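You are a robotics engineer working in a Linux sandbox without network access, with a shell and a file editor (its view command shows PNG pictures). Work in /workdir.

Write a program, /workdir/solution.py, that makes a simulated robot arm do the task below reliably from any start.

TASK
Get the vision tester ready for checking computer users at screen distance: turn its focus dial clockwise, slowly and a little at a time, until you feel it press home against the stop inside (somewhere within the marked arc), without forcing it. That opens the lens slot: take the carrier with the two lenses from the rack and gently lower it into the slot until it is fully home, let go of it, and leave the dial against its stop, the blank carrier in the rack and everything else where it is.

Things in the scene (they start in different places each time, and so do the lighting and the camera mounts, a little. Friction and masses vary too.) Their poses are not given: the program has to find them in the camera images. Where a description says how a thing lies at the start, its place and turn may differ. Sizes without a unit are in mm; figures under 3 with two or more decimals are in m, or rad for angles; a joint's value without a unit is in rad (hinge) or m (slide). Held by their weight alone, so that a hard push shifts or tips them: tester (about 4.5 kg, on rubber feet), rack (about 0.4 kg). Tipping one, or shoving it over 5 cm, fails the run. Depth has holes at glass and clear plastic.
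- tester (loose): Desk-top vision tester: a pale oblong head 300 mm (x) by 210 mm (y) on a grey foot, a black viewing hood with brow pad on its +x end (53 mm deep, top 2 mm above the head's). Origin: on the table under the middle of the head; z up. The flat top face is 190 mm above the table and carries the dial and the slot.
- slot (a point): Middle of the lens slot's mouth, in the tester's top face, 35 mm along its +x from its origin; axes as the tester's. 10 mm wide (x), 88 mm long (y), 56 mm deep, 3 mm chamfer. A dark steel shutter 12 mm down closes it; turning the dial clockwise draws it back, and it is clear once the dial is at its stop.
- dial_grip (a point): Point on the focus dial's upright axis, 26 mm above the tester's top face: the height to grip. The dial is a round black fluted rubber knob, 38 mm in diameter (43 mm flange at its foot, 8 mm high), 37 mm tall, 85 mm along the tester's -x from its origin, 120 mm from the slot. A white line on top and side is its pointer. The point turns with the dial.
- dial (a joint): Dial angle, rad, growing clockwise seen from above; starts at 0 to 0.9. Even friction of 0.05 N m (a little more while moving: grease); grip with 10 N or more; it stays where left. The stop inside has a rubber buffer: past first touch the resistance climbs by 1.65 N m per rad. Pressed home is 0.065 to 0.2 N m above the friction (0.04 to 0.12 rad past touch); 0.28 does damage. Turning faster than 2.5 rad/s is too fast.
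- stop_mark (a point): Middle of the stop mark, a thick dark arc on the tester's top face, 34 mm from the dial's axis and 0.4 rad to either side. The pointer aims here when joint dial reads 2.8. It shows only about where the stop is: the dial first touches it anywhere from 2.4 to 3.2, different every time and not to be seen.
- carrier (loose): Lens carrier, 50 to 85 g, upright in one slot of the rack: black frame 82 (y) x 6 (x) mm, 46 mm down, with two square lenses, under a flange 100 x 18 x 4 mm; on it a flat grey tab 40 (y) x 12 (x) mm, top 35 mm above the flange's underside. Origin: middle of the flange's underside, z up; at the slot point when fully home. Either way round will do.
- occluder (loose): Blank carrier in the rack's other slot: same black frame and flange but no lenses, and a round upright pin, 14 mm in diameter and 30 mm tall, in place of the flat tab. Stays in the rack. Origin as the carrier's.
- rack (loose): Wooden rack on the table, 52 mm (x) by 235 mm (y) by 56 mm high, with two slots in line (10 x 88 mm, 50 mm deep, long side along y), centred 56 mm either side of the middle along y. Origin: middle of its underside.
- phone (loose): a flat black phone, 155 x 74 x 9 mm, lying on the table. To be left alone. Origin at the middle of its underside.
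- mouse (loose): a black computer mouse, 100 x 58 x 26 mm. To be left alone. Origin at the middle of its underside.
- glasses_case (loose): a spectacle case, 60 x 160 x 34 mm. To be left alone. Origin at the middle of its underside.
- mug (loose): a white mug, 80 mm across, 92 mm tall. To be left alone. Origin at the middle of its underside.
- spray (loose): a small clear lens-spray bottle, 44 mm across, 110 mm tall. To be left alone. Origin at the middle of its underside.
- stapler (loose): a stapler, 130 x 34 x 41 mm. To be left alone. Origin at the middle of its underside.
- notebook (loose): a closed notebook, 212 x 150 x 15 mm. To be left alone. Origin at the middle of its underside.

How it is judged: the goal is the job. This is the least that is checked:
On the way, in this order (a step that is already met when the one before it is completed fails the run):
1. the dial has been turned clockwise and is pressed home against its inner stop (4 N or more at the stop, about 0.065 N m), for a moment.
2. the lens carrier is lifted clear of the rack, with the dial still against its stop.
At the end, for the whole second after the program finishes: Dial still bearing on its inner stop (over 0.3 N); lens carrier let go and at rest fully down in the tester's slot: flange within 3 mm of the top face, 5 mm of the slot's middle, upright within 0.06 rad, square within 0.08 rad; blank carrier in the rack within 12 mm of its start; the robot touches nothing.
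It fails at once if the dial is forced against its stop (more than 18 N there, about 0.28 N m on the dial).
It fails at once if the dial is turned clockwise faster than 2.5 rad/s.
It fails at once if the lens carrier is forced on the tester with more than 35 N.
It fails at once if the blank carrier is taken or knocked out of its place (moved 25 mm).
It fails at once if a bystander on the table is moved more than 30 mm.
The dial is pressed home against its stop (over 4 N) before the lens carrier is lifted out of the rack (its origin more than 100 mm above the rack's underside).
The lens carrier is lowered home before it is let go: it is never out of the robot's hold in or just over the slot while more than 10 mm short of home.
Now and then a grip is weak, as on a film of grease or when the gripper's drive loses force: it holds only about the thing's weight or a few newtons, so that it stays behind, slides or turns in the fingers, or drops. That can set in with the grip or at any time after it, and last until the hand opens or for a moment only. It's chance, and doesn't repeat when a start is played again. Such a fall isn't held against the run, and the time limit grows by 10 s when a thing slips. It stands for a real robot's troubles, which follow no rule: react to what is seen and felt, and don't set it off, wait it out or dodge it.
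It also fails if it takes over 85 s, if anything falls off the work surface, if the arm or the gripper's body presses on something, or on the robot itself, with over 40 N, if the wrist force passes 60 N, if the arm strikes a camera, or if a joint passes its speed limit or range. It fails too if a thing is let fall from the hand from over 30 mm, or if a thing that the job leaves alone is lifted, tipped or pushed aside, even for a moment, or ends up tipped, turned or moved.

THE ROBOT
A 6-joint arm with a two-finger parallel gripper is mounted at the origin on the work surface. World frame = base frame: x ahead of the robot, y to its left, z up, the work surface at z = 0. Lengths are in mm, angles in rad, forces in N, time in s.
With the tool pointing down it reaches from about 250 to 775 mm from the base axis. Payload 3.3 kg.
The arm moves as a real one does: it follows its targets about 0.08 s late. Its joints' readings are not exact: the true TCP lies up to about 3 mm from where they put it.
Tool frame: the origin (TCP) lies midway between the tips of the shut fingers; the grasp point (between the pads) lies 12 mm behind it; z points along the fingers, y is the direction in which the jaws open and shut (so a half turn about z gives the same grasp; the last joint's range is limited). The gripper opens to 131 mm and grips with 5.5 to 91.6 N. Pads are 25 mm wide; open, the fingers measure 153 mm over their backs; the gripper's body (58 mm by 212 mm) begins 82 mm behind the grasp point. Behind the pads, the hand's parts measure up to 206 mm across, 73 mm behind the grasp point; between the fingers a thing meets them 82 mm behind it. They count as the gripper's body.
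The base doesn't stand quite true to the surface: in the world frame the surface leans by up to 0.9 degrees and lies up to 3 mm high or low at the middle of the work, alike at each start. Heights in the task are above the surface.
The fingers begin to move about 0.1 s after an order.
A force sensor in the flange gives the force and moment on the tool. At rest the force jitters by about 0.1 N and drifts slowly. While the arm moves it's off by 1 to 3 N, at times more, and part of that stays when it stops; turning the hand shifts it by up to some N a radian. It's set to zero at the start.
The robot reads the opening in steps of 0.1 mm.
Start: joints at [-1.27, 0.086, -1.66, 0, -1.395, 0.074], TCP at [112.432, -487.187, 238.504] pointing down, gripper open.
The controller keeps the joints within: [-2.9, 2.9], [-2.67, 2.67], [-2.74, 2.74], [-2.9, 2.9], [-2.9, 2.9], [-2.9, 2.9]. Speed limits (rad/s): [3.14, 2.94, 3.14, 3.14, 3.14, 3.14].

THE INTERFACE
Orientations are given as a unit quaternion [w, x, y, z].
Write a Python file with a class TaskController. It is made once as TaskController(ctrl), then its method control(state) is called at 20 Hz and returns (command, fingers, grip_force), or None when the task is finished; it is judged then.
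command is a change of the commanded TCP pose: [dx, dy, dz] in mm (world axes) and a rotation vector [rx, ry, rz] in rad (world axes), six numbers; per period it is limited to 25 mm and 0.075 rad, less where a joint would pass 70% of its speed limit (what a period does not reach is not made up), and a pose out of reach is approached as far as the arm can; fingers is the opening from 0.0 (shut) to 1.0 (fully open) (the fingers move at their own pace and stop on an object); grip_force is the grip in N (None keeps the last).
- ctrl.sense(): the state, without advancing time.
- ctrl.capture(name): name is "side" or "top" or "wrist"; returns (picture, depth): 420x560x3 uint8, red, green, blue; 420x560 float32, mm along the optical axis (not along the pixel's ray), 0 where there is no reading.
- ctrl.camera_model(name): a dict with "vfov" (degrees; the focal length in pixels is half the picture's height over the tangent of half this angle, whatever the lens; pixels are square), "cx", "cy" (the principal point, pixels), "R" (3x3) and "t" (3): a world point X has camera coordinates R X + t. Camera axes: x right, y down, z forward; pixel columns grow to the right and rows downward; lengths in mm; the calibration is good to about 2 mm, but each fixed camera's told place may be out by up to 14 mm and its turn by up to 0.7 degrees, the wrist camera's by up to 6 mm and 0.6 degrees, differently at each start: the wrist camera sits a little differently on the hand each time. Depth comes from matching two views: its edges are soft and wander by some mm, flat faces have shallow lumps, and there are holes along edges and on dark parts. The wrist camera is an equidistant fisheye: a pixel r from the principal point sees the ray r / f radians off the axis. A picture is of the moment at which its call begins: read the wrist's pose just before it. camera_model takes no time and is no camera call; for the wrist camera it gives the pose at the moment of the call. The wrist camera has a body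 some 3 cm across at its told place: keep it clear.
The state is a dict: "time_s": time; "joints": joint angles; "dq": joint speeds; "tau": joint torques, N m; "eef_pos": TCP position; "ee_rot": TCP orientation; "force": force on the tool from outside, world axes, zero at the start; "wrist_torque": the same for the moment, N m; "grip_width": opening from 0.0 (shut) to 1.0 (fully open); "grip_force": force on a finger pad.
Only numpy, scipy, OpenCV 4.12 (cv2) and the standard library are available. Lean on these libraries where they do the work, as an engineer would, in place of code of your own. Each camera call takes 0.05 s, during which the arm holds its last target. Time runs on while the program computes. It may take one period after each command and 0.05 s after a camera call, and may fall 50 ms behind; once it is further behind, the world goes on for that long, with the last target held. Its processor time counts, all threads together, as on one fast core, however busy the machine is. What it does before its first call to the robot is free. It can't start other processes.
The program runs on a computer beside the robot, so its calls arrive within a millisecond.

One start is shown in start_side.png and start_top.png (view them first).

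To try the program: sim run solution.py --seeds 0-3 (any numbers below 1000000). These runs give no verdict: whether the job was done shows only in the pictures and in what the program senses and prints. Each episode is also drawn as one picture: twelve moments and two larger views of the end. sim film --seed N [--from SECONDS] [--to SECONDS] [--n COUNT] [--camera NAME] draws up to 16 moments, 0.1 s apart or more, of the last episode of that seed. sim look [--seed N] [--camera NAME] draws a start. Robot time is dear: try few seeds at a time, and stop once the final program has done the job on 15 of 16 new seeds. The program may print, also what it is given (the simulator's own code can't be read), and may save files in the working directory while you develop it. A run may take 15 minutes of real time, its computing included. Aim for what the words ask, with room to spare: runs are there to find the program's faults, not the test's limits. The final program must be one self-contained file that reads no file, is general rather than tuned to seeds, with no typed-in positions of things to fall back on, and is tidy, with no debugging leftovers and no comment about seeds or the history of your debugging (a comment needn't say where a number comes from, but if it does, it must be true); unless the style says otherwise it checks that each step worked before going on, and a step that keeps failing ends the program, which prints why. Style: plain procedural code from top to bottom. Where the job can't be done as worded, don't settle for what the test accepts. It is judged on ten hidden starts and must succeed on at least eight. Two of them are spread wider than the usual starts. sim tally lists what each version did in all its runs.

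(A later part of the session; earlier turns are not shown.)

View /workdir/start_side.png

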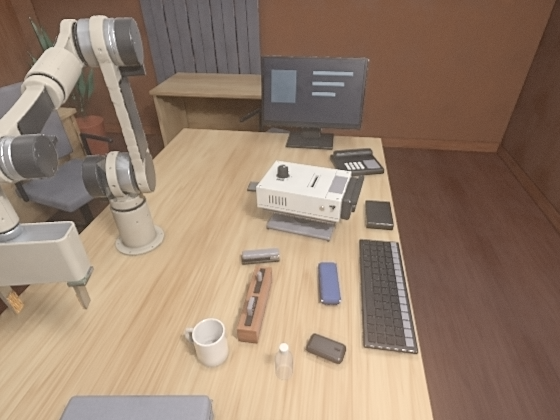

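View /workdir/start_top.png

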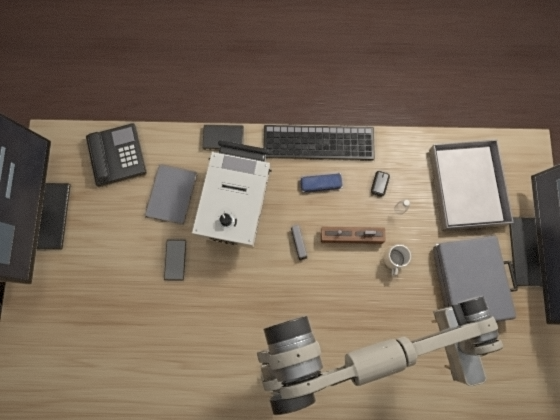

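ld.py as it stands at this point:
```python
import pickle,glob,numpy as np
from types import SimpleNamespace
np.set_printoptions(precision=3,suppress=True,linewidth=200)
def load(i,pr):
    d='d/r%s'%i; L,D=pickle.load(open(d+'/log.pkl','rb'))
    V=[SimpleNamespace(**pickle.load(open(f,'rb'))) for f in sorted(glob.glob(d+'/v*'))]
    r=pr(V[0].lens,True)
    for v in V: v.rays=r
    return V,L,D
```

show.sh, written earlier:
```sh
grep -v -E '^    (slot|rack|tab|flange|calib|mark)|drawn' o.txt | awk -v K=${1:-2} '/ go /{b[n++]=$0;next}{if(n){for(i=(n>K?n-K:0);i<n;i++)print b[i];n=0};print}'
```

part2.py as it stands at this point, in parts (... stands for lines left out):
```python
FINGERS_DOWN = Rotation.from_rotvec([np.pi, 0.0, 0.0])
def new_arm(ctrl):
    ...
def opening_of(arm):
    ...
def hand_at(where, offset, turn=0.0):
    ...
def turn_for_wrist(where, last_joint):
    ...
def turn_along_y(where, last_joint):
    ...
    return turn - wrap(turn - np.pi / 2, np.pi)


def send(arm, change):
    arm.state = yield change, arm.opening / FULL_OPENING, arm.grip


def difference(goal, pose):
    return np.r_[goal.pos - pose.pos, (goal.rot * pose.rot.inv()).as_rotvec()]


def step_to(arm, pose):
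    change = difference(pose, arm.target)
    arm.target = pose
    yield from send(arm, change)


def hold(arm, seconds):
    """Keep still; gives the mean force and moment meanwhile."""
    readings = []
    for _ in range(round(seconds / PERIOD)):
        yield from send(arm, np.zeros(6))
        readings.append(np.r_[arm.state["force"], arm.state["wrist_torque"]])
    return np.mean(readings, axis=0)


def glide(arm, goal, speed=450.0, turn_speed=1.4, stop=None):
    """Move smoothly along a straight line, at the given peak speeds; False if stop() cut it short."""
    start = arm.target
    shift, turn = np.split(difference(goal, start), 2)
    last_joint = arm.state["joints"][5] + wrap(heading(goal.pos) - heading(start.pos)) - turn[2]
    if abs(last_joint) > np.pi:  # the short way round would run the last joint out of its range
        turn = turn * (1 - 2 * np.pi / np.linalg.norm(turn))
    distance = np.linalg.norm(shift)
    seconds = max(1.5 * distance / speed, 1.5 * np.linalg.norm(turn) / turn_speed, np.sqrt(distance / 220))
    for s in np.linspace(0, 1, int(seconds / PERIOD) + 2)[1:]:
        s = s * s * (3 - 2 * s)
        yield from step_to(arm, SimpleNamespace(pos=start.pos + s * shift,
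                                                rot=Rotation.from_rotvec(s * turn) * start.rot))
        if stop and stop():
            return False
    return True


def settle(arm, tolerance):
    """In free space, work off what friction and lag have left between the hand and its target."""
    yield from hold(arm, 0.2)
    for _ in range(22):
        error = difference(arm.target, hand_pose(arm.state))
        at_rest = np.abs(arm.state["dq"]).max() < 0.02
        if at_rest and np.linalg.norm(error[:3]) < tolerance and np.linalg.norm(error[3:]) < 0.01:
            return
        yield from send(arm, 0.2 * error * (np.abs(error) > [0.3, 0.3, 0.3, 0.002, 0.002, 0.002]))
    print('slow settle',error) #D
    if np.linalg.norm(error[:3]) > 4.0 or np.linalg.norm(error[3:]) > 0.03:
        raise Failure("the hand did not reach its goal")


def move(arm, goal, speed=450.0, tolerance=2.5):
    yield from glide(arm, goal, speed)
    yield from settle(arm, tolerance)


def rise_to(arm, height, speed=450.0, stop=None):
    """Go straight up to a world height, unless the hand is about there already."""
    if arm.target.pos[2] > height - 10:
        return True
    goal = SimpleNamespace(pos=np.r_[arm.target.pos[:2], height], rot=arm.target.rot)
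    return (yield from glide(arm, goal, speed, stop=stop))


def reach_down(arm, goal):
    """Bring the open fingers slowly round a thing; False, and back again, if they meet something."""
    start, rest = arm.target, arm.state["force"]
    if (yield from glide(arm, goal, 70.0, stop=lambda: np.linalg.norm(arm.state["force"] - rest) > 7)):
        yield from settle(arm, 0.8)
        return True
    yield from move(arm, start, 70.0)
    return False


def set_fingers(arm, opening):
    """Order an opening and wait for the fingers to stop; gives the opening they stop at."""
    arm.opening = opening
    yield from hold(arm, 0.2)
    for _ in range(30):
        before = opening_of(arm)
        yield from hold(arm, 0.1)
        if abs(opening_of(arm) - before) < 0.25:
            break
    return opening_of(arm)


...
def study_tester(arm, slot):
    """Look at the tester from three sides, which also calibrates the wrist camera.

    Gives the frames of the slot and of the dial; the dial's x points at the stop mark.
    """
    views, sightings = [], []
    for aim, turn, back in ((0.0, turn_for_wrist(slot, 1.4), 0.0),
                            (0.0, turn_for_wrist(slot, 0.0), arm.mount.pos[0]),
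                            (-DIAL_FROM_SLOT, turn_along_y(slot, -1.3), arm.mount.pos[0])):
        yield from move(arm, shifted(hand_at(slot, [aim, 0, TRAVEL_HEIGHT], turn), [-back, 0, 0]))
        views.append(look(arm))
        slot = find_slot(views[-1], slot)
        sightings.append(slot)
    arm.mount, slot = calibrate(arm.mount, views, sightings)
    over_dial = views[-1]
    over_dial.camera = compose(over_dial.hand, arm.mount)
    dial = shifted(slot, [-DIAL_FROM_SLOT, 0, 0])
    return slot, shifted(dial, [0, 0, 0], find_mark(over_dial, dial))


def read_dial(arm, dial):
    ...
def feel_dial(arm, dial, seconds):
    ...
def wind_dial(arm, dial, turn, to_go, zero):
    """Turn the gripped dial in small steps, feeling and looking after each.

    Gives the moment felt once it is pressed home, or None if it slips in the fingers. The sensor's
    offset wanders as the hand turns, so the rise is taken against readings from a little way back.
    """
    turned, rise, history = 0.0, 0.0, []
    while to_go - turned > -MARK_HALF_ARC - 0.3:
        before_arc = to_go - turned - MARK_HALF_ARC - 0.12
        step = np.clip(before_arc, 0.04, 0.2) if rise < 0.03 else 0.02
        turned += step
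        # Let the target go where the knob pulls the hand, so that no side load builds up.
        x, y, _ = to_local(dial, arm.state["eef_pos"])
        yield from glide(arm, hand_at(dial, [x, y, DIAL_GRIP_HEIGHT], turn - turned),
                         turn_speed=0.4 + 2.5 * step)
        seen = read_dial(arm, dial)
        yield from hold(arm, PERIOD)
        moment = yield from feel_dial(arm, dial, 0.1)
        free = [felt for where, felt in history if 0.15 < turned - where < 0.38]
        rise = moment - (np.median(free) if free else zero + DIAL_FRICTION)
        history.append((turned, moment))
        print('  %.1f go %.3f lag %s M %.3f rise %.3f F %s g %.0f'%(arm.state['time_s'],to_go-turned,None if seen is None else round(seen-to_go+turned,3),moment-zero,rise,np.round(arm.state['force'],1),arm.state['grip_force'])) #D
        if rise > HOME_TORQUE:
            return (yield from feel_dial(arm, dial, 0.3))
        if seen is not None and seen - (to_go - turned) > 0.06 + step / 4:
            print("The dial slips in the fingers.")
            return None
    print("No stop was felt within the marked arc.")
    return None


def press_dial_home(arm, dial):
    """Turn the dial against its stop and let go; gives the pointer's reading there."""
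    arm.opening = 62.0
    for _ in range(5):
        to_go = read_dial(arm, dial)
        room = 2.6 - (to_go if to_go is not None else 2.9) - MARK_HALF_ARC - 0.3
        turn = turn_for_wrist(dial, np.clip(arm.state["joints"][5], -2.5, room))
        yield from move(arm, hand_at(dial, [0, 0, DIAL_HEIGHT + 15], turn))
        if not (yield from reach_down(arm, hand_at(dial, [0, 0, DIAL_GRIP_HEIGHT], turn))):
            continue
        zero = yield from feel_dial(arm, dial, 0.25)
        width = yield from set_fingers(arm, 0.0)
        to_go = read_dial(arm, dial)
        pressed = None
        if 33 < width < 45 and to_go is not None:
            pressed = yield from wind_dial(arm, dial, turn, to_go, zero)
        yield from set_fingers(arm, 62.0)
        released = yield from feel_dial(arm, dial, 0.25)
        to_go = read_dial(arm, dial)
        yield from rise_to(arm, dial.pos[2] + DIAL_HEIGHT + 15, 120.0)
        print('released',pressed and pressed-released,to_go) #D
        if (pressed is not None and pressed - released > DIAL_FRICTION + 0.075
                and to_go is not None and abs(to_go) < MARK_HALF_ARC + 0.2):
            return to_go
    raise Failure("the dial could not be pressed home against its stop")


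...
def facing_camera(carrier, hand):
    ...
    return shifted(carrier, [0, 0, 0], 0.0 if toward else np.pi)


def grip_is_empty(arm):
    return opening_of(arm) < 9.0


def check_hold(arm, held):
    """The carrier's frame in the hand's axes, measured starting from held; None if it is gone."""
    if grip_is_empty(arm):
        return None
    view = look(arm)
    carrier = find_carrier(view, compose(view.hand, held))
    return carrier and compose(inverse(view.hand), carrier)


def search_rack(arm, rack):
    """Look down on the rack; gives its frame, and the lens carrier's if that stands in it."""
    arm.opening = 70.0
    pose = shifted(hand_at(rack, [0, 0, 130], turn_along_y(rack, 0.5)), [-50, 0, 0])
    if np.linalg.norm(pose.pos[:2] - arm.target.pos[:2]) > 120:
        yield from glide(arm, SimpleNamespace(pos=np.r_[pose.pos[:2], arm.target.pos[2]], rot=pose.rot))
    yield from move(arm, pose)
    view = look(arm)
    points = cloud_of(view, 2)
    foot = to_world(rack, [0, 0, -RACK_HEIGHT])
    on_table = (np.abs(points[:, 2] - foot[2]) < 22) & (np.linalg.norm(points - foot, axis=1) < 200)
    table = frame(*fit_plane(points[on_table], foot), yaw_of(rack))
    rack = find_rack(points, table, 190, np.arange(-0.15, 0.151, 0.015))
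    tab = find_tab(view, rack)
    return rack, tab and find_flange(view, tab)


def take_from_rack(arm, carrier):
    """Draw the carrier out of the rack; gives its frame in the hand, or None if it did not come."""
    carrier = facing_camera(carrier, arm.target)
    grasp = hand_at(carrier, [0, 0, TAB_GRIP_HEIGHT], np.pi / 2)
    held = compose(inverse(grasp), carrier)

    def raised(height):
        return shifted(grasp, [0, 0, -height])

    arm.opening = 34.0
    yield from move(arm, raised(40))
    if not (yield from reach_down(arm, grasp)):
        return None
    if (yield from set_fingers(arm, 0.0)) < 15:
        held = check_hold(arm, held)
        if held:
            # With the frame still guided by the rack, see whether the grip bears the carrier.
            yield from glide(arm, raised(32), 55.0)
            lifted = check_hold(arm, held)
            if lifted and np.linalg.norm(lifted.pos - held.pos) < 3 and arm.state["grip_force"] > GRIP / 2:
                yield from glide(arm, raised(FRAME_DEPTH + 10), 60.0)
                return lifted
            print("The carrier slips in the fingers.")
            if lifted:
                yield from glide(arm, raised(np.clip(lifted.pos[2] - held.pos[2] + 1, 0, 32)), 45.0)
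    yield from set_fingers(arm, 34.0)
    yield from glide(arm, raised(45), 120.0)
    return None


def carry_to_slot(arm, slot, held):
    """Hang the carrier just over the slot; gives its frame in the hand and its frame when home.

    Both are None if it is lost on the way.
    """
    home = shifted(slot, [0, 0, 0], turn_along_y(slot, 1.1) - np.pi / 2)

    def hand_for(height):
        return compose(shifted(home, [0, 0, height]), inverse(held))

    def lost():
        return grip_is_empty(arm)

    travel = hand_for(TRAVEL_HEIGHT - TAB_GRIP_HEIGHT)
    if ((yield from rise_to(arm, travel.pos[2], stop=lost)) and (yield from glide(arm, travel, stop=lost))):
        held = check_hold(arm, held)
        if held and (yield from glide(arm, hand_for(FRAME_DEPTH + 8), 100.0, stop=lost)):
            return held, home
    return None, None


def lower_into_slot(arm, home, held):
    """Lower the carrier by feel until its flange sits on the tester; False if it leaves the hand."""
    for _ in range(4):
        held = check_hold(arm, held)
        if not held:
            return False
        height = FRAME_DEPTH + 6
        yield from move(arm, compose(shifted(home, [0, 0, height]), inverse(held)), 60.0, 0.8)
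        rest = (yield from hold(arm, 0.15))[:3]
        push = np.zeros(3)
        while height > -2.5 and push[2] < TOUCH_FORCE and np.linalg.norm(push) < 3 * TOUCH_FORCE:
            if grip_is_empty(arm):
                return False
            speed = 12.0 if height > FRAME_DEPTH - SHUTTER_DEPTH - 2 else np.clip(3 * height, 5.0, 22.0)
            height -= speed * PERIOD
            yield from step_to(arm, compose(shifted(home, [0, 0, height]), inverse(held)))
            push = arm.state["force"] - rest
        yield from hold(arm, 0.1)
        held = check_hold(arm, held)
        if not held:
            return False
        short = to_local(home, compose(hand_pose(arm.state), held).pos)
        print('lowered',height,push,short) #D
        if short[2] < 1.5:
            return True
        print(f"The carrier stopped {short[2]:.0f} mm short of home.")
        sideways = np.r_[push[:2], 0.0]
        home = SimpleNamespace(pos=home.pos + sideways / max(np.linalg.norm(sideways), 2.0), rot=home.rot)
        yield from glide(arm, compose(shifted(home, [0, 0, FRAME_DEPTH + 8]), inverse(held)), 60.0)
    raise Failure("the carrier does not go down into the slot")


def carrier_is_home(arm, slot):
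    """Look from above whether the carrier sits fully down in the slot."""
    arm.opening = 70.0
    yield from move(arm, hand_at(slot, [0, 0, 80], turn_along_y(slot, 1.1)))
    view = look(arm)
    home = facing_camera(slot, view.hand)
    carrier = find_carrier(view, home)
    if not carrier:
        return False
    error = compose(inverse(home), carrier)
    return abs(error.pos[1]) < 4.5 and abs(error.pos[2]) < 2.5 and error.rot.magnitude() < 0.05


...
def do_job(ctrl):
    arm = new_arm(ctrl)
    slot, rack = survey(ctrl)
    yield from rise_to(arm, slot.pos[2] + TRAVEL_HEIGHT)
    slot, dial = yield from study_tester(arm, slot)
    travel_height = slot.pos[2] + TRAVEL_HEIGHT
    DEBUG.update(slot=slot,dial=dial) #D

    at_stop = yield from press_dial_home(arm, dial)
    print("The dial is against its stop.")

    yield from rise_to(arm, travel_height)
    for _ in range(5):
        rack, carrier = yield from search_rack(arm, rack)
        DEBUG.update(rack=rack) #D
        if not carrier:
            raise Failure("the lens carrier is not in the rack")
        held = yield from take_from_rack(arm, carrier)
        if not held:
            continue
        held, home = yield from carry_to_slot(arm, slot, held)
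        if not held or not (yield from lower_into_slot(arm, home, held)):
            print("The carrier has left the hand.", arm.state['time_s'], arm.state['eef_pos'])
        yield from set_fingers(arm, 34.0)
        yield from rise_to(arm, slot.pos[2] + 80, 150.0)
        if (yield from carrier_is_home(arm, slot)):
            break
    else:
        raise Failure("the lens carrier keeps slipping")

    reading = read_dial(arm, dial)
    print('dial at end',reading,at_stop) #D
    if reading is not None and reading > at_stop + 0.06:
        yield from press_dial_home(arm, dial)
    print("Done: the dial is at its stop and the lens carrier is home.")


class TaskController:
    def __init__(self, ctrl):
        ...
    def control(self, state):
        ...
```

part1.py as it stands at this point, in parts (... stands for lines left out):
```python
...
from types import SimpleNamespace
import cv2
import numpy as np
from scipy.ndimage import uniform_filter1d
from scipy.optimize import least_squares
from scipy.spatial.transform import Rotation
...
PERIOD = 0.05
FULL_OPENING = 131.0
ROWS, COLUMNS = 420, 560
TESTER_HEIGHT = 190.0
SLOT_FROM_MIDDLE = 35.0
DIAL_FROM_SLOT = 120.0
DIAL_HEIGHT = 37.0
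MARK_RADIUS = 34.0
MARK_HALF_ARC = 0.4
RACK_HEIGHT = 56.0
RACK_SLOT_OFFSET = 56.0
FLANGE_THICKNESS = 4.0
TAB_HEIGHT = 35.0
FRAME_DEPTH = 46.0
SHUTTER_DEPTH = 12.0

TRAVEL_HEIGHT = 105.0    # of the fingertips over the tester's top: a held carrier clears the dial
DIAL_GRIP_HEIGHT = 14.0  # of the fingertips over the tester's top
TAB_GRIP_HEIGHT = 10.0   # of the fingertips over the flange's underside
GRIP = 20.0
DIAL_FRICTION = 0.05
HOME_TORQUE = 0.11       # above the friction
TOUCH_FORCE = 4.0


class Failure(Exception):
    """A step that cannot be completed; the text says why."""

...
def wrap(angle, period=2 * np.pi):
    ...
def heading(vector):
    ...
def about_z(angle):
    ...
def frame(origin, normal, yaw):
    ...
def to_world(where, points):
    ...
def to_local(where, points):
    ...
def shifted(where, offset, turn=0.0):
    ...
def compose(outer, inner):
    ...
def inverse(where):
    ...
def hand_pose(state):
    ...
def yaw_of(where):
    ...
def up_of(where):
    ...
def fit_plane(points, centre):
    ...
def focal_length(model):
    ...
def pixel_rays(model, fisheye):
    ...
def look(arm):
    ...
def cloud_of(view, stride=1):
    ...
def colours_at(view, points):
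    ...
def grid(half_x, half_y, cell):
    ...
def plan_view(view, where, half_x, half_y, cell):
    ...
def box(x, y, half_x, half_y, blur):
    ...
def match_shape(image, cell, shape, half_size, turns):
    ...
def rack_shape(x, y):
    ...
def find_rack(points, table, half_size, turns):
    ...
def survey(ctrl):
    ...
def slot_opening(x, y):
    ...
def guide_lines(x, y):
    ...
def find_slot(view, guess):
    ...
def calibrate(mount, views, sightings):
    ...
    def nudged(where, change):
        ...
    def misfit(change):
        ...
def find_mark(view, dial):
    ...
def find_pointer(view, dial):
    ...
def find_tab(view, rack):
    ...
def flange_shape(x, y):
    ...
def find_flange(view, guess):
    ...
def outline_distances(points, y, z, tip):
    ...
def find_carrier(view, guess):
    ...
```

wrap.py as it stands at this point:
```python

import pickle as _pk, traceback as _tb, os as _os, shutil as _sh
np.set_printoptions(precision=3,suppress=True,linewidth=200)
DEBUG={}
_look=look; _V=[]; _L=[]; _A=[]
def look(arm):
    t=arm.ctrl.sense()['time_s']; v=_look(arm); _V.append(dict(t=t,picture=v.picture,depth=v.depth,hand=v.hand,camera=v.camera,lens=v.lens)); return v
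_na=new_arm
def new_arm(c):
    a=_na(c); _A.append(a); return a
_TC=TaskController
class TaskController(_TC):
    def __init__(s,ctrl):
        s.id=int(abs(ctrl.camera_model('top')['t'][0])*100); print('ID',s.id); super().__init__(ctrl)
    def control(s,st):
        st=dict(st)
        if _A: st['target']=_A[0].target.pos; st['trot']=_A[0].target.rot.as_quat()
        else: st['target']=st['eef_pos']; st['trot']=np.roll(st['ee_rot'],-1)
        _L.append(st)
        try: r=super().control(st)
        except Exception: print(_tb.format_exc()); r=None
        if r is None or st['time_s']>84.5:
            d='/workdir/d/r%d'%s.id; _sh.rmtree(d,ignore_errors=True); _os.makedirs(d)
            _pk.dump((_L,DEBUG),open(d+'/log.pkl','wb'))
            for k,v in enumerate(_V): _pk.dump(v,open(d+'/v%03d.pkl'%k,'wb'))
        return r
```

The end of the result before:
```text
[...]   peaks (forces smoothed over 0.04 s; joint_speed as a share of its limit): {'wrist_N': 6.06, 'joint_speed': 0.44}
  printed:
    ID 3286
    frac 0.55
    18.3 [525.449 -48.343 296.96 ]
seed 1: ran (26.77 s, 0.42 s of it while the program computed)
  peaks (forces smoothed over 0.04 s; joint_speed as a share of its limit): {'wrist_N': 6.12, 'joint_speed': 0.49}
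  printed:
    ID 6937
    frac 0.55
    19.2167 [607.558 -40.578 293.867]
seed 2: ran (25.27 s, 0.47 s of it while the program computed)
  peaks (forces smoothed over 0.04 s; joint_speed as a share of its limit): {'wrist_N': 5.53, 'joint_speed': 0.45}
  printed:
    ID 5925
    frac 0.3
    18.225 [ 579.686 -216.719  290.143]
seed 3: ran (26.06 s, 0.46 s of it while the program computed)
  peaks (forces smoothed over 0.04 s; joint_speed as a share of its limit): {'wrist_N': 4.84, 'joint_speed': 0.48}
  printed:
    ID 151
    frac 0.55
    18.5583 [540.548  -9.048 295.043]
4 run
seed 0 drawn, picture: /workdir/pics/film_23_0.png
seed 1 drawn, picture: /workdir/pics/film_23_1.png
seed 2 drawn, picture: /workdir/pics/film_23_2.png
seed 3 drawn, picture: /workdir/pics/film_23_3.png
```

```bash
cd /workdir; cat > v11.py <<'E'
from part1 import *
from ld import *
rows=[]
for i in (3286,6937,5925,151):
    V,L,D=load(i,pixel_rays)
    a,b=D['top0'][1],D['top1'][1]
    df=np.clip(np.abs(cv2.GaussianBlur(a.astype(np.float32)-b,(0,0),1))*4,0,255).astype(np.uint8)
    z=lambda im:cv2.resize(im[110:320,160:440],None,fx=2,fy=2)[...,::-1]
    rows.append(np.hstack([z(b),z(df),V[-3].picture[...,::-1]]))
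cv2.imwrite('m.png',np.vstack(rows))
E
python3 v11.py
```

View /workdir/m.png

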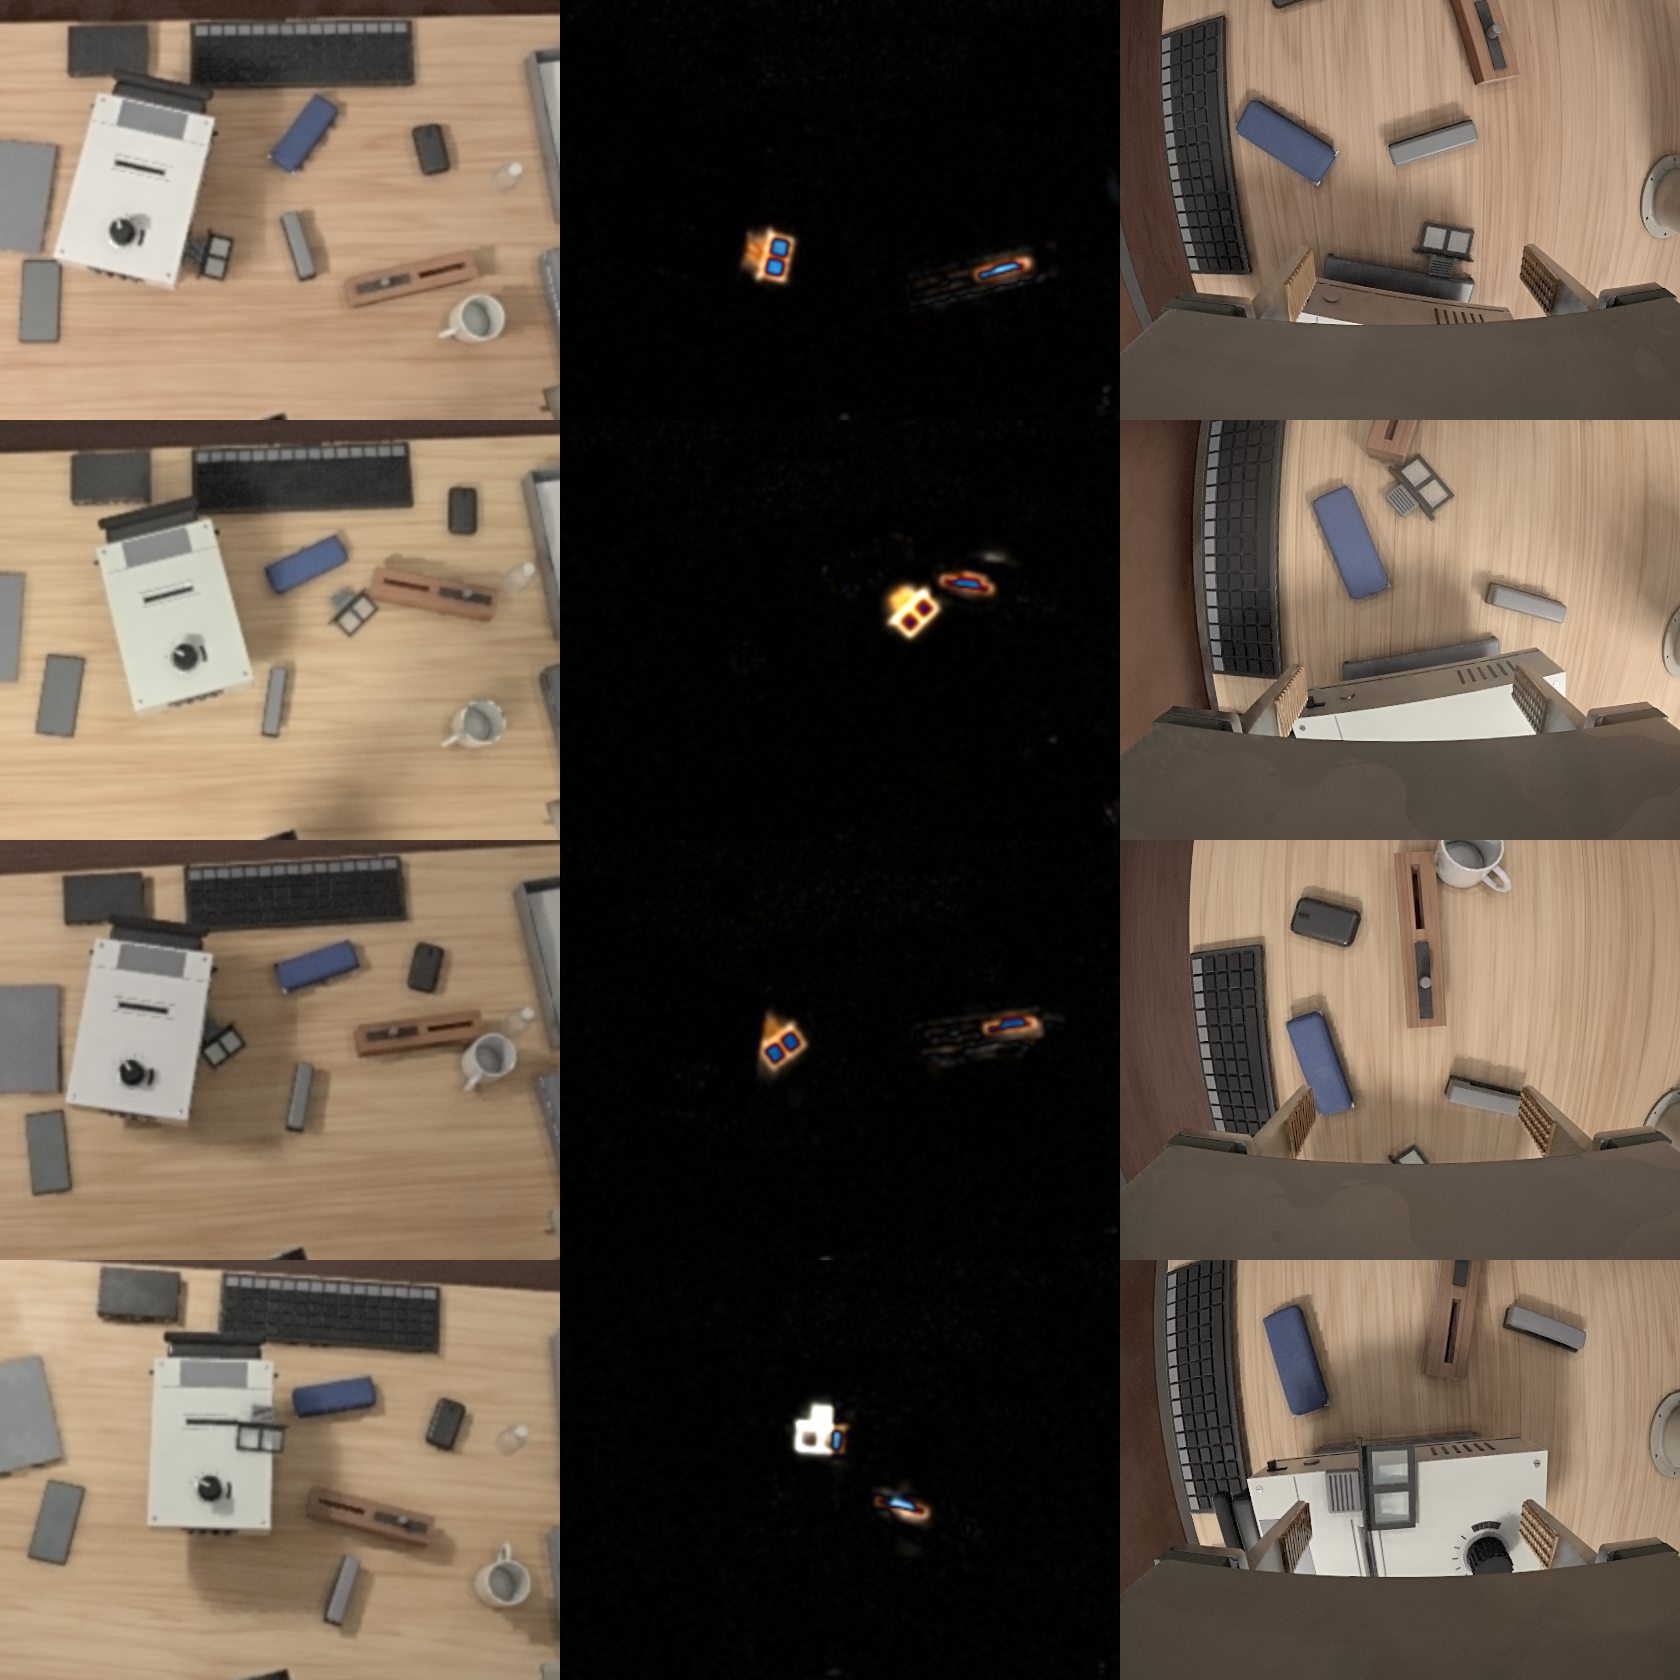

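```bash
cd /workdir; python3 - <<'E'
s=open('part2.py').read()
s=s.replace('''def check_hold(''','''def grip_has_sagged(arm):
    return arm.state["grip_force"] < 0.95 * GRIP


def carrier_lost(arm):
    """Called every period while carrying: squeezes harder if the grip sags; True once it is empty."""
    if grip_has_sagged(arm):
        arm.grip = FIRM_GRIP
    return grip_is_empty(arm)


def check_hold(''')
s=s.replace("    def lost():\n        return grip_is_empty(arm)","    def lost():\n        return carrier_lost(arm)")
s=s.replace("            if grip_is_empty(arm):\n                return False\n            speed","            if carrier_lost(arm):\n                return False\n            speed")
s=s.replace("    arm.opening = opening\n","    arm.opening, arm.grip = opening, GRIP\n")
s=s.replace("def take_from_rack(arm, carrier):","def take_from_rack(arm, carrier, choosy):")
s=s.replace('''raised(32), 55.0)''','''raised(32), 35.0)''')
s=s.replace('''            if lifted and np.linalg.norm(lifted.pos - held.pos) < 3 and arm.state["grip_force"] > GRIP / 2:
                yield from glide(arm, raised(FRAME_DEPTH + 10), 60.0)''','''            if lifted and np.linalg.norm(lifted.pos - held.pos) < 2 and not (choosy and grip_has_sagged(arm)):
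                yield from glide(arm, raised(FRAME_DEPTH + 8), 40.0, stop=lambda: carrier_lost(arm))''')
s=s.replace("0, 32)), 45.0)","0, 32)), 35.0)")
s=s.replace("    for _ in range(5):\n        rack, carrier","    for attempt in range(5):\n        rack, carrier").replace("take_from_rack(arm, carrier)\n","take_from_rack(arm, carrier, choosy=attempt < 3)\n")
open('part2.py','w').write(s)
s=open('part1.py').read()
s=s.replace("GRIP = 20.0\n","GRIP = 20.0\nFIRM_GRIP = 45.0\n")
open('part1.py','w').write(s)
s=open('wrap.py').read()
s=s.replace("        _L.append(st)\n","        if _L and abs(st['grip_force']-_L[-1]['grip_force'])>.5 and 0<st['grip_force'] and _L[-1]['grip_force']>0 and (len(_L)<3 or _L[-3]['grip_force']>0): print('GF',round(st['time_s'],2),round(st['grip_force'],1),st['eef_pos'])\n        _L.append(st)\n")
open('wrap.py','w').write(s)
E
cat part1.py part2.py wrap.py > dev.py; sim run dev.py --seeds 11-20 > o.txt; bash show.sh 1 | awk '/    carrier/{ if ($0 ~ /carrier \[ ?-?[01]\.[0-9]* +-?[01]\./) next} {print}'
```

```text
seed 11: ran (46.47 s, 0.42 s of it while the program computed)
  peaks (forces smoothed over 0.04 s; joint_speed as a share of its limit): {'wrist_N': 17.75, 'joint_speed': 0.46}
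  printed:
    ID 2161
      25.7 go -0.540 lag 0.017 M 0.185 rise 0.133 F [-11.6  -1.5  13.9] g 20
    released 0.1772273449470879 -0.4555633007453501
    The dial is against its stop.
    lowered -0.7908132384158355 [-0.984 -0.866  5.53 ] [-0.424 -0.341  0.47 ]
    dial at end -0.44806499910054143 -0.4555633007453501
    Done: the dial is at its stop and the lens carrier is home.
seed 12: ran (44.46 s, 0.46 s of it while the program computed)
  peaks (forces smoothed over 0.04 s; joint_speed as a share of its limit): {'wrist_N': 19.36, 'joint_speed': 0.44}
  printed:
    ID 6123
      23.5 go -0.478 lag 0.021 M 0.190 rise 0.118 F [-9.9 -3.9 14. ] g 20
    released 0.15959167196077984 -0.41352408508803906
    The dial is against its stop.
    lowered -1.5408132384158355 [-1.312  0.769  5.321] [-0.361  0.44  -0.333]
    dial at end -0.4093165752113923 -0.41352408508803906
    Done: the dial is at its stop and the lens carrier is home.
seed 13: ran (46.77 s, 0.52 s of it while the program computed)
  peaks (forces smoothed over 0.04 s; joint_speed as a share of its limit): {'wrist_N': 8.21, 'joint_speed': 0.46}
  printed:
    ID 4437
      26.1 go -0.540 lag 0.011 M 0.049 rise 0.130 F [-6.9  4.8 -0.2] g 20
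    released 0.16373059960878308 -0.4693521530023037
    The dial is against its stop.
    lowered -0.7908132384158355 [-0.831 -0.967  4.85 ] [ 0.076 -0.599 -0.243]
    dial at end -0.4681332663808606 -0.4693521530023037
    Done: the dial is at its stop and the lens carrier is home.
seed 14: ran (39.53 s, 0.53 s of it while the program computed)
  peaks (forces smoothed over 0.04 s; joint_speed as a share of its limit): {'wrist_N': 6.66, 'joint_speed': 0.46}
  printed:
    ID 2923
      20.3 go 0.060 lag 0.027 M 0.184 rise 0.127 F [-6.3  0.7 -0.6] g 20
    released 0.1632237618501509 0.14010465119582993
    The dial is against its stop.
    lowered -1.2908132384158355 [-0.579 -0.374  4.553] [-0.157  0.459 -0.243]
    dial at end 0.1408798529377593 0.14010465119582993
    Done: the dial is at its stop and the lens carrier is home.
seed 15: ran (43.5 s, 0.3 s of it while the program computed)
  peaks (forces smoothed over 0.04 s; joint_speed as a share of its limit): {'wrist_N': 12.67, 'joint_speed': 0.48}
  printed:
    ID 3527
      23.8 go -0.386 lag 0.006 M 0.071 rise 0.116 F [-4.8 -6.5  4.4] g 20
    released 0.1592139698558427 -0.3249942811434168
    The dial is against its stop.
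    lowered -0.7908132384158355 [-0.754 -0.282  4.994] [-0.257  0.381  0.251]
    dial at end -0.32037024677527115 -0.3249942811434168
    Done: the dial is at its stop and the lens carrier is home.
seed 16: ran (38.91 s, 0.31 s of it while the program computed)
  peaks (forces smoothed over 0.04 s; joint_speed as a share of its limit): {'wrist_N': 12.4, 'joint_speed': 0.45}
  printed:
    ID 383
      17.7 go 0.260 lag 0.02 M 0.072 rise 0.130 F [-3.3 -4.6 10.1] g 20
    released 0.18145956222549653 0.3438096010380953
    The dial is against its stop.
    lowered -1.7908132384158355 [-1.044 -0.089  4.165] [-0.75   1.434  0.506]
    dial at end 0.35062086717940333 0.3438096010380953
    Done: the dial is at its stop and the lens carrier is home.
seed 17: ran (41.02 s, 0.42 s of it while the program computed)
  peaks (forces smoothed over 0.04 s; joint_speed as a share of its limit): {'wrist_N': 12.4, 'joint_speed': 0.45}
  printed:
    ID 4552
      21.3 go -0.080 lag 0.014 M 0.244 rise 0.125 F [-2.2 -8.8  5.4] g 20
    released 0.15693430848159315 -0.01473310243690995
    The dial is against its stop.
    lowered -1.0408132384158355 [-1.09  -0.994  4.412] [-0.266  0.262  0.219]
    dial at end -0.01050857539711858 -0.01473310243690995
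    Done: the dial is at its stop and the lens carrier is home.
seed 18: ran (41.22 s, 0.32 s of it while the program computed)
  peaks (forces smoothed over 0.04 s; joint_speed as a share of its limit): {'wrist_N': 18.34, 'joint_speed': 0.45}
  printed:
    ID 358
      20.5 go -0.220 lag 0.022 M 0.059 rise 0.121 F [-9.5 -5.5 15.2] g 20
    released 0.17451743068656944 -0.15070673536269585
    The dial is against its stop.
    lowered -1.5408132384158355 [-0.774 -0.69   5.503] [-0.339  0.395 -0.087]
    dial at end -0.145982914620985 -0.15070673536269585
    Done: the dial is at its stop and the lens carrier is home.
seed 19: ran (42.64 s, 0.39 s of it while the program computed)
  peaks (forces smoothed over 0.04 s; joint_speed as a share of its limit): {'wrist_N': 12.41, 'joint_speed': 0.46}
  printed:
    ID 4028
      23.1 go -0.340 lag 0.014 M 0.196 rise 0.141 F [-5.2  6.3 -9.8] g 20
    released 0.17732163383383875 -0.2660085650584596
    The dial is against its stop.
    lowered -0.7908132384158355 [-0.778 -0.276  4.328] [-0.219  0.289  0.236]
    dial at end -0.26918065056708906 -0.2660085650584596
    Done: the dial is at its stop and the lens carrier is home.
seed 20: ran (38.42 s, 0.42 s of it while the program computed)
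  peaks (forces smoothed over 0.04 s; joint_speed as a share of its limit): {'wrist_N': 9.72, 'joint_speed': 0.48}
  printed:
    ID 4998
      18.9 go 0.180 lag 0.021 M 0.303 rise 0.123 F [-4.1 -9.4  5.5] g 20
    released 0.16857616381386037 0.2536336488354036
    The dial is against its stop.
    lowered -0.7908132384158355 [-0.703 -1.379  4.483] [-0.224  0.17   0.247]
    dial at end 0.25613479843843145 0.2536336488354036
    Done: the dial is at its stop and the lens carrier is home.
10 run
```

```bash
cd /workdir; cat > v12.py <<'E'
from part1 import *
from ld import *
A=[];B=[];S=[]
for d in glob.glob('d/r[0-9]*'):
    L,D=pickle.load(open(d+'/log.pkl','rb'))
    if 'rack' in D: S.append([*D['slot'].pos[:2],np.hypot(*D['slot'].pos[:2]),yaw_of(D['slot']),*D['rack'].pos[:2],yaw_of(D['rack'])])
    for l in L[::5]:
        q=l['joints'];a=q[1];b=q[1]-q[2];c=b-q[4]
        A.append([1,np.sin(a),np.cos(a),np.sin(b),np.cos(b)]);B.append([np.hypot(*l['eef_pos'][:2]),l['eef_pos'][2]])
A=np.array(A);B=np.array(B);X=np.linalg.lstsq(A,B,rcond=None)[0];print(X,np.abs(A@X-B).max(0))
R=np.hypot(X[1,0],X[2,0])+np.hypot(X[3,0],X[4,0])
for z in (60,200,250,295): print(z,X[0,0]+np.sqrt(R*R-(z-X[0,1])**2))
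S=np.array(S);print(S.min(0),S.max(0))
E
python3 v12.py
python3 - <<'E'
s=open('part2.py').read()
a=s.index('def send(');b=s.index('def difference')
s=s[:a]+s[b:]
s=s.replace('''    yield from send(arm, change)''','''    arm.state = yield change, arm.opening / FULL_OPENING, arm.grip''')
s=s.replace("yield from send(arm, np.zeros(6))","yield from step_to(arm, arm.target)")
a=s.index('def settle(');b=s.index('def move(')
s=s[:a]+'''def settle(arm, tolerance):
    """In free space, work off what friction and lag have left between the hand and its target."""
    goal = arm.target
    yield from hold(arm, 0.2)
    for _ in range(20):
        error = difference(goal, hand_pose(arm.state))
        if np.linalg.norm(error[:3]) > 10.0 or np.linalg.norm(error[3:]) > 0.05:
            break
        if np.linalg.norm(error[:3]) < tolerance and np.abs(arm.state["dq"]).max() < 0.02:
            return
        trim = 0.2 * error[:3] * (np.abs(error[:3]) > 0.3)
        yield from step_to(arm, SimpleNamespace(pos=arm.target.pos + trim, rot=goal.rot))
    print('slow settle',error) #D
    if np.linalg.norm(error[:3]) > 4.0 or np.linalg.norm(error[3:]) > 0.05:
        raise Failure("the hand did not reach its goal")


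'''+s[b:]
s=s.replace('''        x, y, _ = to_local(dial, arm.state["eef_pos"])
        yield from glide(arm, hand_at(dial, [x, y, DIAL_GRIP_HEIGHT], turn - turned),
                         turn_speed=0.4 + 2.5 * step)''','''        here = to_local(dial, arm.state["eef_pos"])
        yield from glide(arm, hand_at(dial, here, turn - turned), turn_speed=0.4 + 2.5 * step)''')
s=s.replace("turn_along_y(slot, -1.3)","turn_along_y(slot, -1.0)").replace("inverse(held)), 60.0, 0.8)","inverse(held)), 60.0, 1.5)")
open('part2.py','w').write(s)
E
```

```text
[[ 16.    -62.364]
 [387.655  -0.132]
 [ -5.309 390.252]
 [461.587  -5.634]
 [  4.548 473.335]] [5.156 0.798]
60 856.440606070978
200 823.7613558609273
250 805.7733683325048
295 786.4571239416794
[ 500.757   51.514  549.957   -0.251  376.608 -364.047   -0.256] [ 653.979  233.724  672.008    0.234  617.973 -157.509    0.244]
```

```bash
cd /workdir; python3 - <<'E'
s=open('part2.py').read()
a=s.index('def check_hold(');b=s.index('def search_rack')
s=s[:a]+'''def check_hold(arm, held):
    """The carrier's frame in the hand's axes, updated from a picture; None if the hand is empty."""
    if grip_is_empty(arm):
        return None
    view = look(arm)
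    carrier = find_carrier(view, compose(view.hand, held))
    return compose(inverse(view.hand), carrier) if carrier else held


'''+s[b:]
a=s.index('def take_from_rack(');b=s.index('def carrier_is_home')
s=s[:a]+'''def take_from_rack(arm, carrier, choosy):
    """Draw the carrier out of the rack; gives its frame in the hand, or None if it stays there.

    It is put back if it slides in the fingers or, when choosy, if the grip merely sags.
    """
    carrier = facing_camera(carrier, arm.target)
    grasp = hand_at(carrier, [0, 0, TAB_GRIP_HEIGHT], np.pi / 2)

    def raised(height):
        return shifted(grasp, [0, 0, -height])

    arm.opening = TAB_OPENING
    yield from move(arm, raised(40))
    if not (yield from reach_down(arm, grasp)):
        return None
    width = yield from set_fingers(arm, 0.0)
    gripped = check_hold(arm, compose(inverse(grasp), carrier))
    if gripped and width < 15:
        part_way = 30.0  # the rack still guides the frame here
        yield from glide(arm, raised(part_way), 35.0)
        held = check_hold(arm, gripped)
        if held:
            slid = held.pos - gripped.pos
            if np.linalg.norm(slid) > 2 or (choosy and grip_has_sagged(arm)):
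                yield from glide(arm, raised(np.clip(slid[2] + 1, 0, part_way)), 35.0,
                                 stop=touch_detector(arm, TOUCH_FORCE))
            elif (yield from glide(arm, raised(FRAME_DEPTH + 8), 40.0, stop=lambda: carrier_lost(arm))):
                return held
    print("The grip on the carrier did not hold; letting go to grip again.")
    yield from set_fingers(arm, TAB_OPENING)
    yield from rise_to(arm, raised(45).pos[2], 120.0)
    return None


def hand_over(home, held, height):
    """The hand's pose that hangs the held carrier upright at a height over its home."""
    return compose(shifted(home, [0, 0, height]), inverse(held))


def carry_to_slot(arm, home, held):
    """Hang the carrier just over the slot; gives its frame in the hand, or None if it is lost."""
    def lost():
        return carrier_lost(arm)

    travel = hand_over(home, held, TRAVEL_HEIGHT - TAB_GRIP_HEIGHT)
    if not (yield from rise_to(arm, travel.pos[2], stop=lost)):
        return None
    if not (yield from glide(arm, travel, stop=lost)):
        return None
    held = check_hold(arm, held)
    if held and (yield from glide(arm, hand_over(home, held, FRAME_DEPTH + 10), 100.0, stop=lost)):
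        return held
    return None


def lower_into_slot(arm, home, held):
    """Lower the carrier by feel until its flange sits on the tester; False if it leaves the hand."""
    for _ in range(4):
        held = check_hold(arm, held)
        if not held:
            return False
        height = FRAME_DEPTH + 6
        yield from move(arm, hand_over(home, held, height), 60.0, 1.5)
        rest = (yield from hold(arm, 0.15))[:3]
        push = np.zeros(3)
        while height > -2.5 and push[2] < TOUCH_FORCE and np.linalg.norm(push) < 3 * TOUCH_FORCE:
            if carrier_lost(arm):
                return False
            entering = height > FRAME_DEPTH - SHUTTER_DEPTH - 2
            height -= PERIOD * (12.0 if entering else np.clip(3 * height, 5.0, 20.0))
            yield from step_to(arm, hand_over(home, held, height))
            push = arm.state["force"] - rest
        yield from hold(arm, 0.1)
        held = check_hold(arm, held)
        if not held:
            return False
        short = to_local(home, compose(hand_pose(arm.state), held).pos)[2]
        print('lowered',height,push,short) #D
        if short < 2.0:
            return True
        print(f"The carrier stopped {short:.0f} mm short of home; lifting it to try again.")
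        yield from glide(arm, shifted(arm.target, [0, 0, short - FRAME_DEPTH - 8]), 60.0)
        sideways = np.r_[push[:2], 0.0]  # the chamfer pushes toward the slot
        home = SimpleNamespace(pos=home.pos + sideways / max(np.linalg.norm(sideways), 2.0), rot=home.rot)
    raise Failure("the carrier does not go down into the slot")


'''+s[b:]
s=s.replace("shifted(arm.target, [0, 0, short - FRAME_DEPTH - 8]), 60.0)","hand_over(home, held, FRAME_DEPTH + 8), 60.0)")
s=s.replace('''def reach_down(arm, goal):''','''def touch_detector(arm, limit):
    """A test for whether the force on the hand has changed by more than limit from now."""
    rest = arm.state["force"]
    return lambda: np.linalg.norm(arm.state["force"] - rest) > limit


def reach_down(arm, goal):''')
s=s.replace("    start, rest = arm.target, arm.state[\"force\"]\n","    start = arm.target\n").replace('stop=lambda: np.linalg.norm(arm.state["force"] - rest) > 7)','stop=touch_detector(arm, 2 * TOUCH_FORCE))')
s=s.replace("62.0","DIAL_OPENING").replace("arm.opening = 70.0","arm.opening = VIEW_OPENING")
a=s.index("    for attempt in range(5):");b=s.index("    reading = read_dial(arm, dial)\n    print('dial at end'")
s=s[:a]+'''    home = shifted(slot, [0, 0, 0], turn_along_y(slot, 1.1) - np.pi / 2)
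    for attempt in range(5):
        rack, carrier = yield from search_rack(arm, rack)
        DEBUG.update(rack=rack) #D
        if not carrier:
            raise Failure("the lens carrier stands neither in the rack nor in the slot, "
                          "and a fallen one cannot be picked up")
        held = yield from take_from_rack(arm, carrier, choosy=attempt < 3)
        if not held:
            continue
        held = yield from carry_to_slot(arm, home, held)
        if not held or not (yield from lower_into_slot(arm, home, held)):
            print("The carrier has slipped out of the hand.")
        yield from set_fingers(arm, TAB_OPENING)
        if np.linalg.norm(arm.target.pos - slot.pos) < 150 and (yield from carrier_is_home(arm, home)):
            break
    else:
        raise Failure("the lens carrier keeps slipping")

'''+s[b:]
a=s.index("def carrier_is_home");b=s.index("    if not carrier:\n        return False")
s=s[:a]+'''def carrier_is_home(arm, home):
    """Take the open hand away and look whether the carrier sits fully down in the slot."""
    above = hand_at(home, [0, 0, 80], np.pi / 2)
    yield from rise_to(arm, above.pos[2], 120.0)
    arm.opening = VIEW_OPENING
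    yield from move(arm, above)
    carrier = find_carrier(look(arm), home)
'''+s[b:]
s=s.replace("    travel_height = slot.pos[2] + TRAVEL_HEIGHT\n","").replace("rise_to(arm, travel_height)","rise_to(arm, slot.pos[2] + TRAVEL_HEIGHT)")
open('part2.py','w').write(s)
s=open('part1.py').read()
s=s.replace("GRIP = 20.0\nFIRM","TAB_OPENING = 34.0\nDIAL_OPENING = 62.0\nVIEW_OPENING = 70.0\nGRIP = 20.0\nFIRM")
open('part1.py','w').write(s)
E
cat > inject.py <<'E'

_TC2=TaskController
class TaskController(_TC2):
    def __init__(s,c):
        super().__init__(c); s.mode={3286:'A',6937:'B',5925:'C',151:'D',922:'E'}[s.id]; s.on={}; s.n=0; print('MODE',s.mode)
    def fault(s,key,cond,r,width,steps=999):
        k=s.on.get(key,0)
        if k==0 and cond and r[1]==0: k=1; print('INJECT',key)
        if k>0:
            k=-1 if (r[1]>0 or k>steps) else k+1
        s.on[key]=k
        return (r[0],width/131,r[2]) if k>0 else r
    def control(s,st):
        r=super().control(st)
        if r is None or 'slot' not in DEBUG: return r
        p=st['eef_pos']; dz=p[2]-DEBUG['slot'].pos[2]; near=np.linalg.norm(p-DEBUG['slot'].pos); rack='rack' in DEBUG
        if s.mode=='A':
            r=s.fault('dial early',not rack and st['time_s']>12,r,40)
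            if s.on['dial early']<0:
                s.h=getattr(s,'h',[])+[st['wrist_torque'][2] if st['grip_force']>5 else np.nan]
                r=s.fault('dial at stop',not rack and st['time_s']>23 and len(s.h)>60 and np.mean(s.h[-4:])-np.mean(s.h[-45:-25])>.05,r,40)
        if s.mode=='B':
            r=s.fault('stay',rack,r,13.5)
            r=s.fault('drop in slot',rack and near<40,r,14)
        if s.mode=='C':
            r=s.fault('drop over rack',rack and -80<dz<0,r,14)
        if s.mode=='D':
            r=s.fault('slide',rack and dz>90 and near<250,r,12.15,1)
        if s.mode=='E':
            r=s.fault('slide in rack',rack and dz>-110 and dz<0,r,12.15,1)
            r=s.fault('slide in slot',rack and near<52,r,12.15,1)
        return r
E
cat part1.py part2.py wrap.py inject.py > dev.py; sim run dev.py --seeds 0-4 > o.txt; bash show.sh 2 | awk '/    carrier/{ if ($0 ~ /carrier \[ ?-?[01]\.[0-9]* +-?[01]\./) next} {print}'
```

```text
seed 0: ran (52.98 s, 0.23 s of it while the program computed)
  peaks (forces smoothed over 0.04 s; joint_speed as a share of its limit): {'wrist_N': 13.05, 'joint_speed': 0.44}
  printed:
    ID 3286
    MODE A
      11.3 go 1.417 lag 0.019 M 0.041 rise -0.000 F [-4.8 -3.9  0. ] g 20
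      11.9 go 1.217 lag 0.039 M 0.028 rise -0.014 F [-4.2 -3.   0.3] g 20
    INJECT dial early
      12.4 go 1.017 lag 0.095 M -0.018 rise -0.045 F [-6.2 -4.1  0. ] g 0
      13.0 go 0.817 lag 0.289 M -0.028 rise -0.010 F [-5.5 -3.9  0.4] g 0
    The dial slips in the fingers.
    released None 1.1123811847281238
      26.4 go -0.440 lag 0.019 M 0.047 rise 0.034 F [  5.9   2.4 -11.5] g 20
      26.7 go -0.460 lag 0.012 M 0.068 rise 0.053 F [  6.    2.5 -11.6] g 20
    INJECT dial at stop
    GF 27.02 0.9 [479.299 205.993 206.839]
      27.0 go -0.480 lag 0.013 M 0.026 rise 0.013 F [ 1.8  0.6 -1.9] g 1
    GF 27.07 0.3 [479.053 205.867 207.326]
      27.4 go -0.520 lag 0.066 M -0.043 rise -0.056 F [ 0.9  0.  -0.5] g 0
      27.7 go -0.560 lag 0.109 M -0.047 rise -0.059 F [ 0.7  0.2 -0.4] g 0
    The dial slips in the fingers.
    released None -0.45743779858139466
      31.8 go -0.510 lag 0.009 M 0.155 rise 0.105 F [ 2.5 -0.9  0.3] g 20
      32.1 go -0.530 lag 0.016 M 0.179 rise 0.129 F [ 2.9 -1.   0.1] g 20
    released 0.18564913150756 -0.4573715829851963
    The dial is against its stop.
    lowered -1.7213281545308707 [-0.527  0.299  4.312] -0.5612442801812524
    dial at end -0.4538188552267395 -0.4573715829851963
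    Done: the dial is at its stop and the lens carrier is home.
seed 1: ran (47.68 s, 0.38 s of it while the program computed)
  peaks (forces smoothed over 0.04 s; joint_speed as a share of its limit): {'wrist_N': 15.2, 'joint_speed': 0.49}
  printed:
    ID 6937
    MODE B
      21.3 go -0.120 lag 0.003 M 0.142 rise 0.101 F [  5.6   5.5 -14.1] g 20
      21.6 go -0.140 lag 0.007 M 0.168 rise 0.127 F [  4.9   5.4 -13.9] g 20
    released 0.18677972900251855 -0.06816306606094225
    The dial is against its stop.
    INJECT stay
    carrier [ -0.209 -30.177   0.001] [0.401 0.134 0.312]
    The grip on the carrier did not hold; letting go to grip again.
    INJECT drop in slot
    carrier [-0.38   2.499 -0.001] [0.398 0.155 0.304]
    lowered -2.7213281545308705 [0.157 0.179 0.706] 0.16541894091230716
    dial at end -0.06506624507179648 -0.06816306606094225
    Done: the dial is at its stop and the lens carrier is home.
seed 2: ran (64.31 s, 0.16 s of it while the program computed)
  peaks (forces smoothed over 0.04 s; joint_speed as a share of its limit): {'wrist_N': 30.95, 'joint_speed': 0.44}
  printed:
    ID 5925
    MODE C
      21.9 go -0.300 lag 0.012 M 0.113 rise 0.077 F [  4.4   0.9 -29. ] g 20
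      22.1 go -0.320 lag 0.005 M 0.148 rise 0.112 F [  4.9   0.6 -30.1] g 20
    released 0.15452006890109662 -0.26261188592501017
    The dial is against its stop.
    INJECT drop over rack
    carrier [ 17.388 -22.137   0.487] [0.028 0.006 0.266]
    lowered -2.7213281545308705 [-0.507 -0.644  0.031] -2.360552808803285
    carrier [15.065 -6.12   0.053] [0.    0.    0.618]
    lowered 42.99999999999998 [-2.84  -0.122  4.378] 43.89203020096574
    The carrier stopped 44 mm short of home; lifting it to try again.
    lowered 40.59999999999997 [-2.742 -0.463  7.088] 42.648896176495555
    The carrier stopped 43 mm short of home; lifting it to try again.
    lowered -0.7213281545308707 [-1.119  0.571  4.397] 0.6094427134992371
    dial at end -0.24158215262377247 -0.26261188592501017
    Done: the dial is at its stop and the lens carrier is home.
seed 3: ran (41.69 s, 0.24 s of it while the program computed)
  peaks (forces smoothed over 0.04 s; joint_speed as a share of its limit): {'wrist_N': 11.36, 'joint_speed': 0.48}
  printed:
    ID 151
    MODE D
      21.5 go -0.050 lag 0.014 M 0.139 rise 0.099 F [-3.2 -6.2 -5.4] g 20
      21.8 go -0.070 lag 0.014 M 0.171 rise 0.133 F [-3.7 -6.  -4.9] g 20
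    released 0.17103525168366884 0.01744368609002578
    The dial is against its stop.
    INJECT slide
    GF 32.29 15.5 [514.555 -65.469 297.521]
    GF 32.34 45.0 [521.871 -49.693 297.591]
    GF 32.49 16.1 [543.996  -1.692 297.58 ]
    GF 32.54 11.0 [551.065  13.601 297.542]
    carrier [ 0.253  2.289 -0.001] [0.414 0.146 0.306]
    lowered -2.7213281545308705 [-0.516  0.056  1.556] 0.0021019136955889553
    GF 38.59 20.0 [585.482  89.314 198.004]
    dial at end 0.019674042204273157 0.01744368609002578
    Done: the dial is at its stop and the lens carrier is home.
seed 4: ran (39.98 s, 0.47 s of it while the program computed)
  peaks (forces smoothed over 0.04 s; joint_speed as a share of its limit): {'wrist_N': 13.95, 'joint_speed': 0.46}
  printed:
    ID 922
    MODE E
      19.7 go -0.040 lag 0.008 M 0.102 rise 0.095 F [ 5.5  2.1 -9.1] g 20
      20.0 go -0.060 lag 0.006 M 0.116 rise 0.110 F [  5.3   3.3 -12.6] g 20
    released 0.17798946845199198 0.006238588490734109
    The dial is against its stop.
    INJECT slide in rack
    GF 27.98 15.5 [ 549.135 -279.149   79.308]
    GF 28.02 20.0 [ 549.203 -279.17    80.92 ]
    INJECT slide in slot
    GF 33.92 15.5 [600.226  94.902 232.135]
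    GF 33.98 45.0 [600.221  94.911 231.525]
    lowered -0.9713281545308707 [-0.941 -0.966  4.637] 0.18543048432167714
    GF 36.92 20.0 [600.047  95.371 192.275]
    dial at end 0.01143501179851869 0.006238588490734109
    Done: the dial is at its stop and the lens carrier is home.
5 run
```

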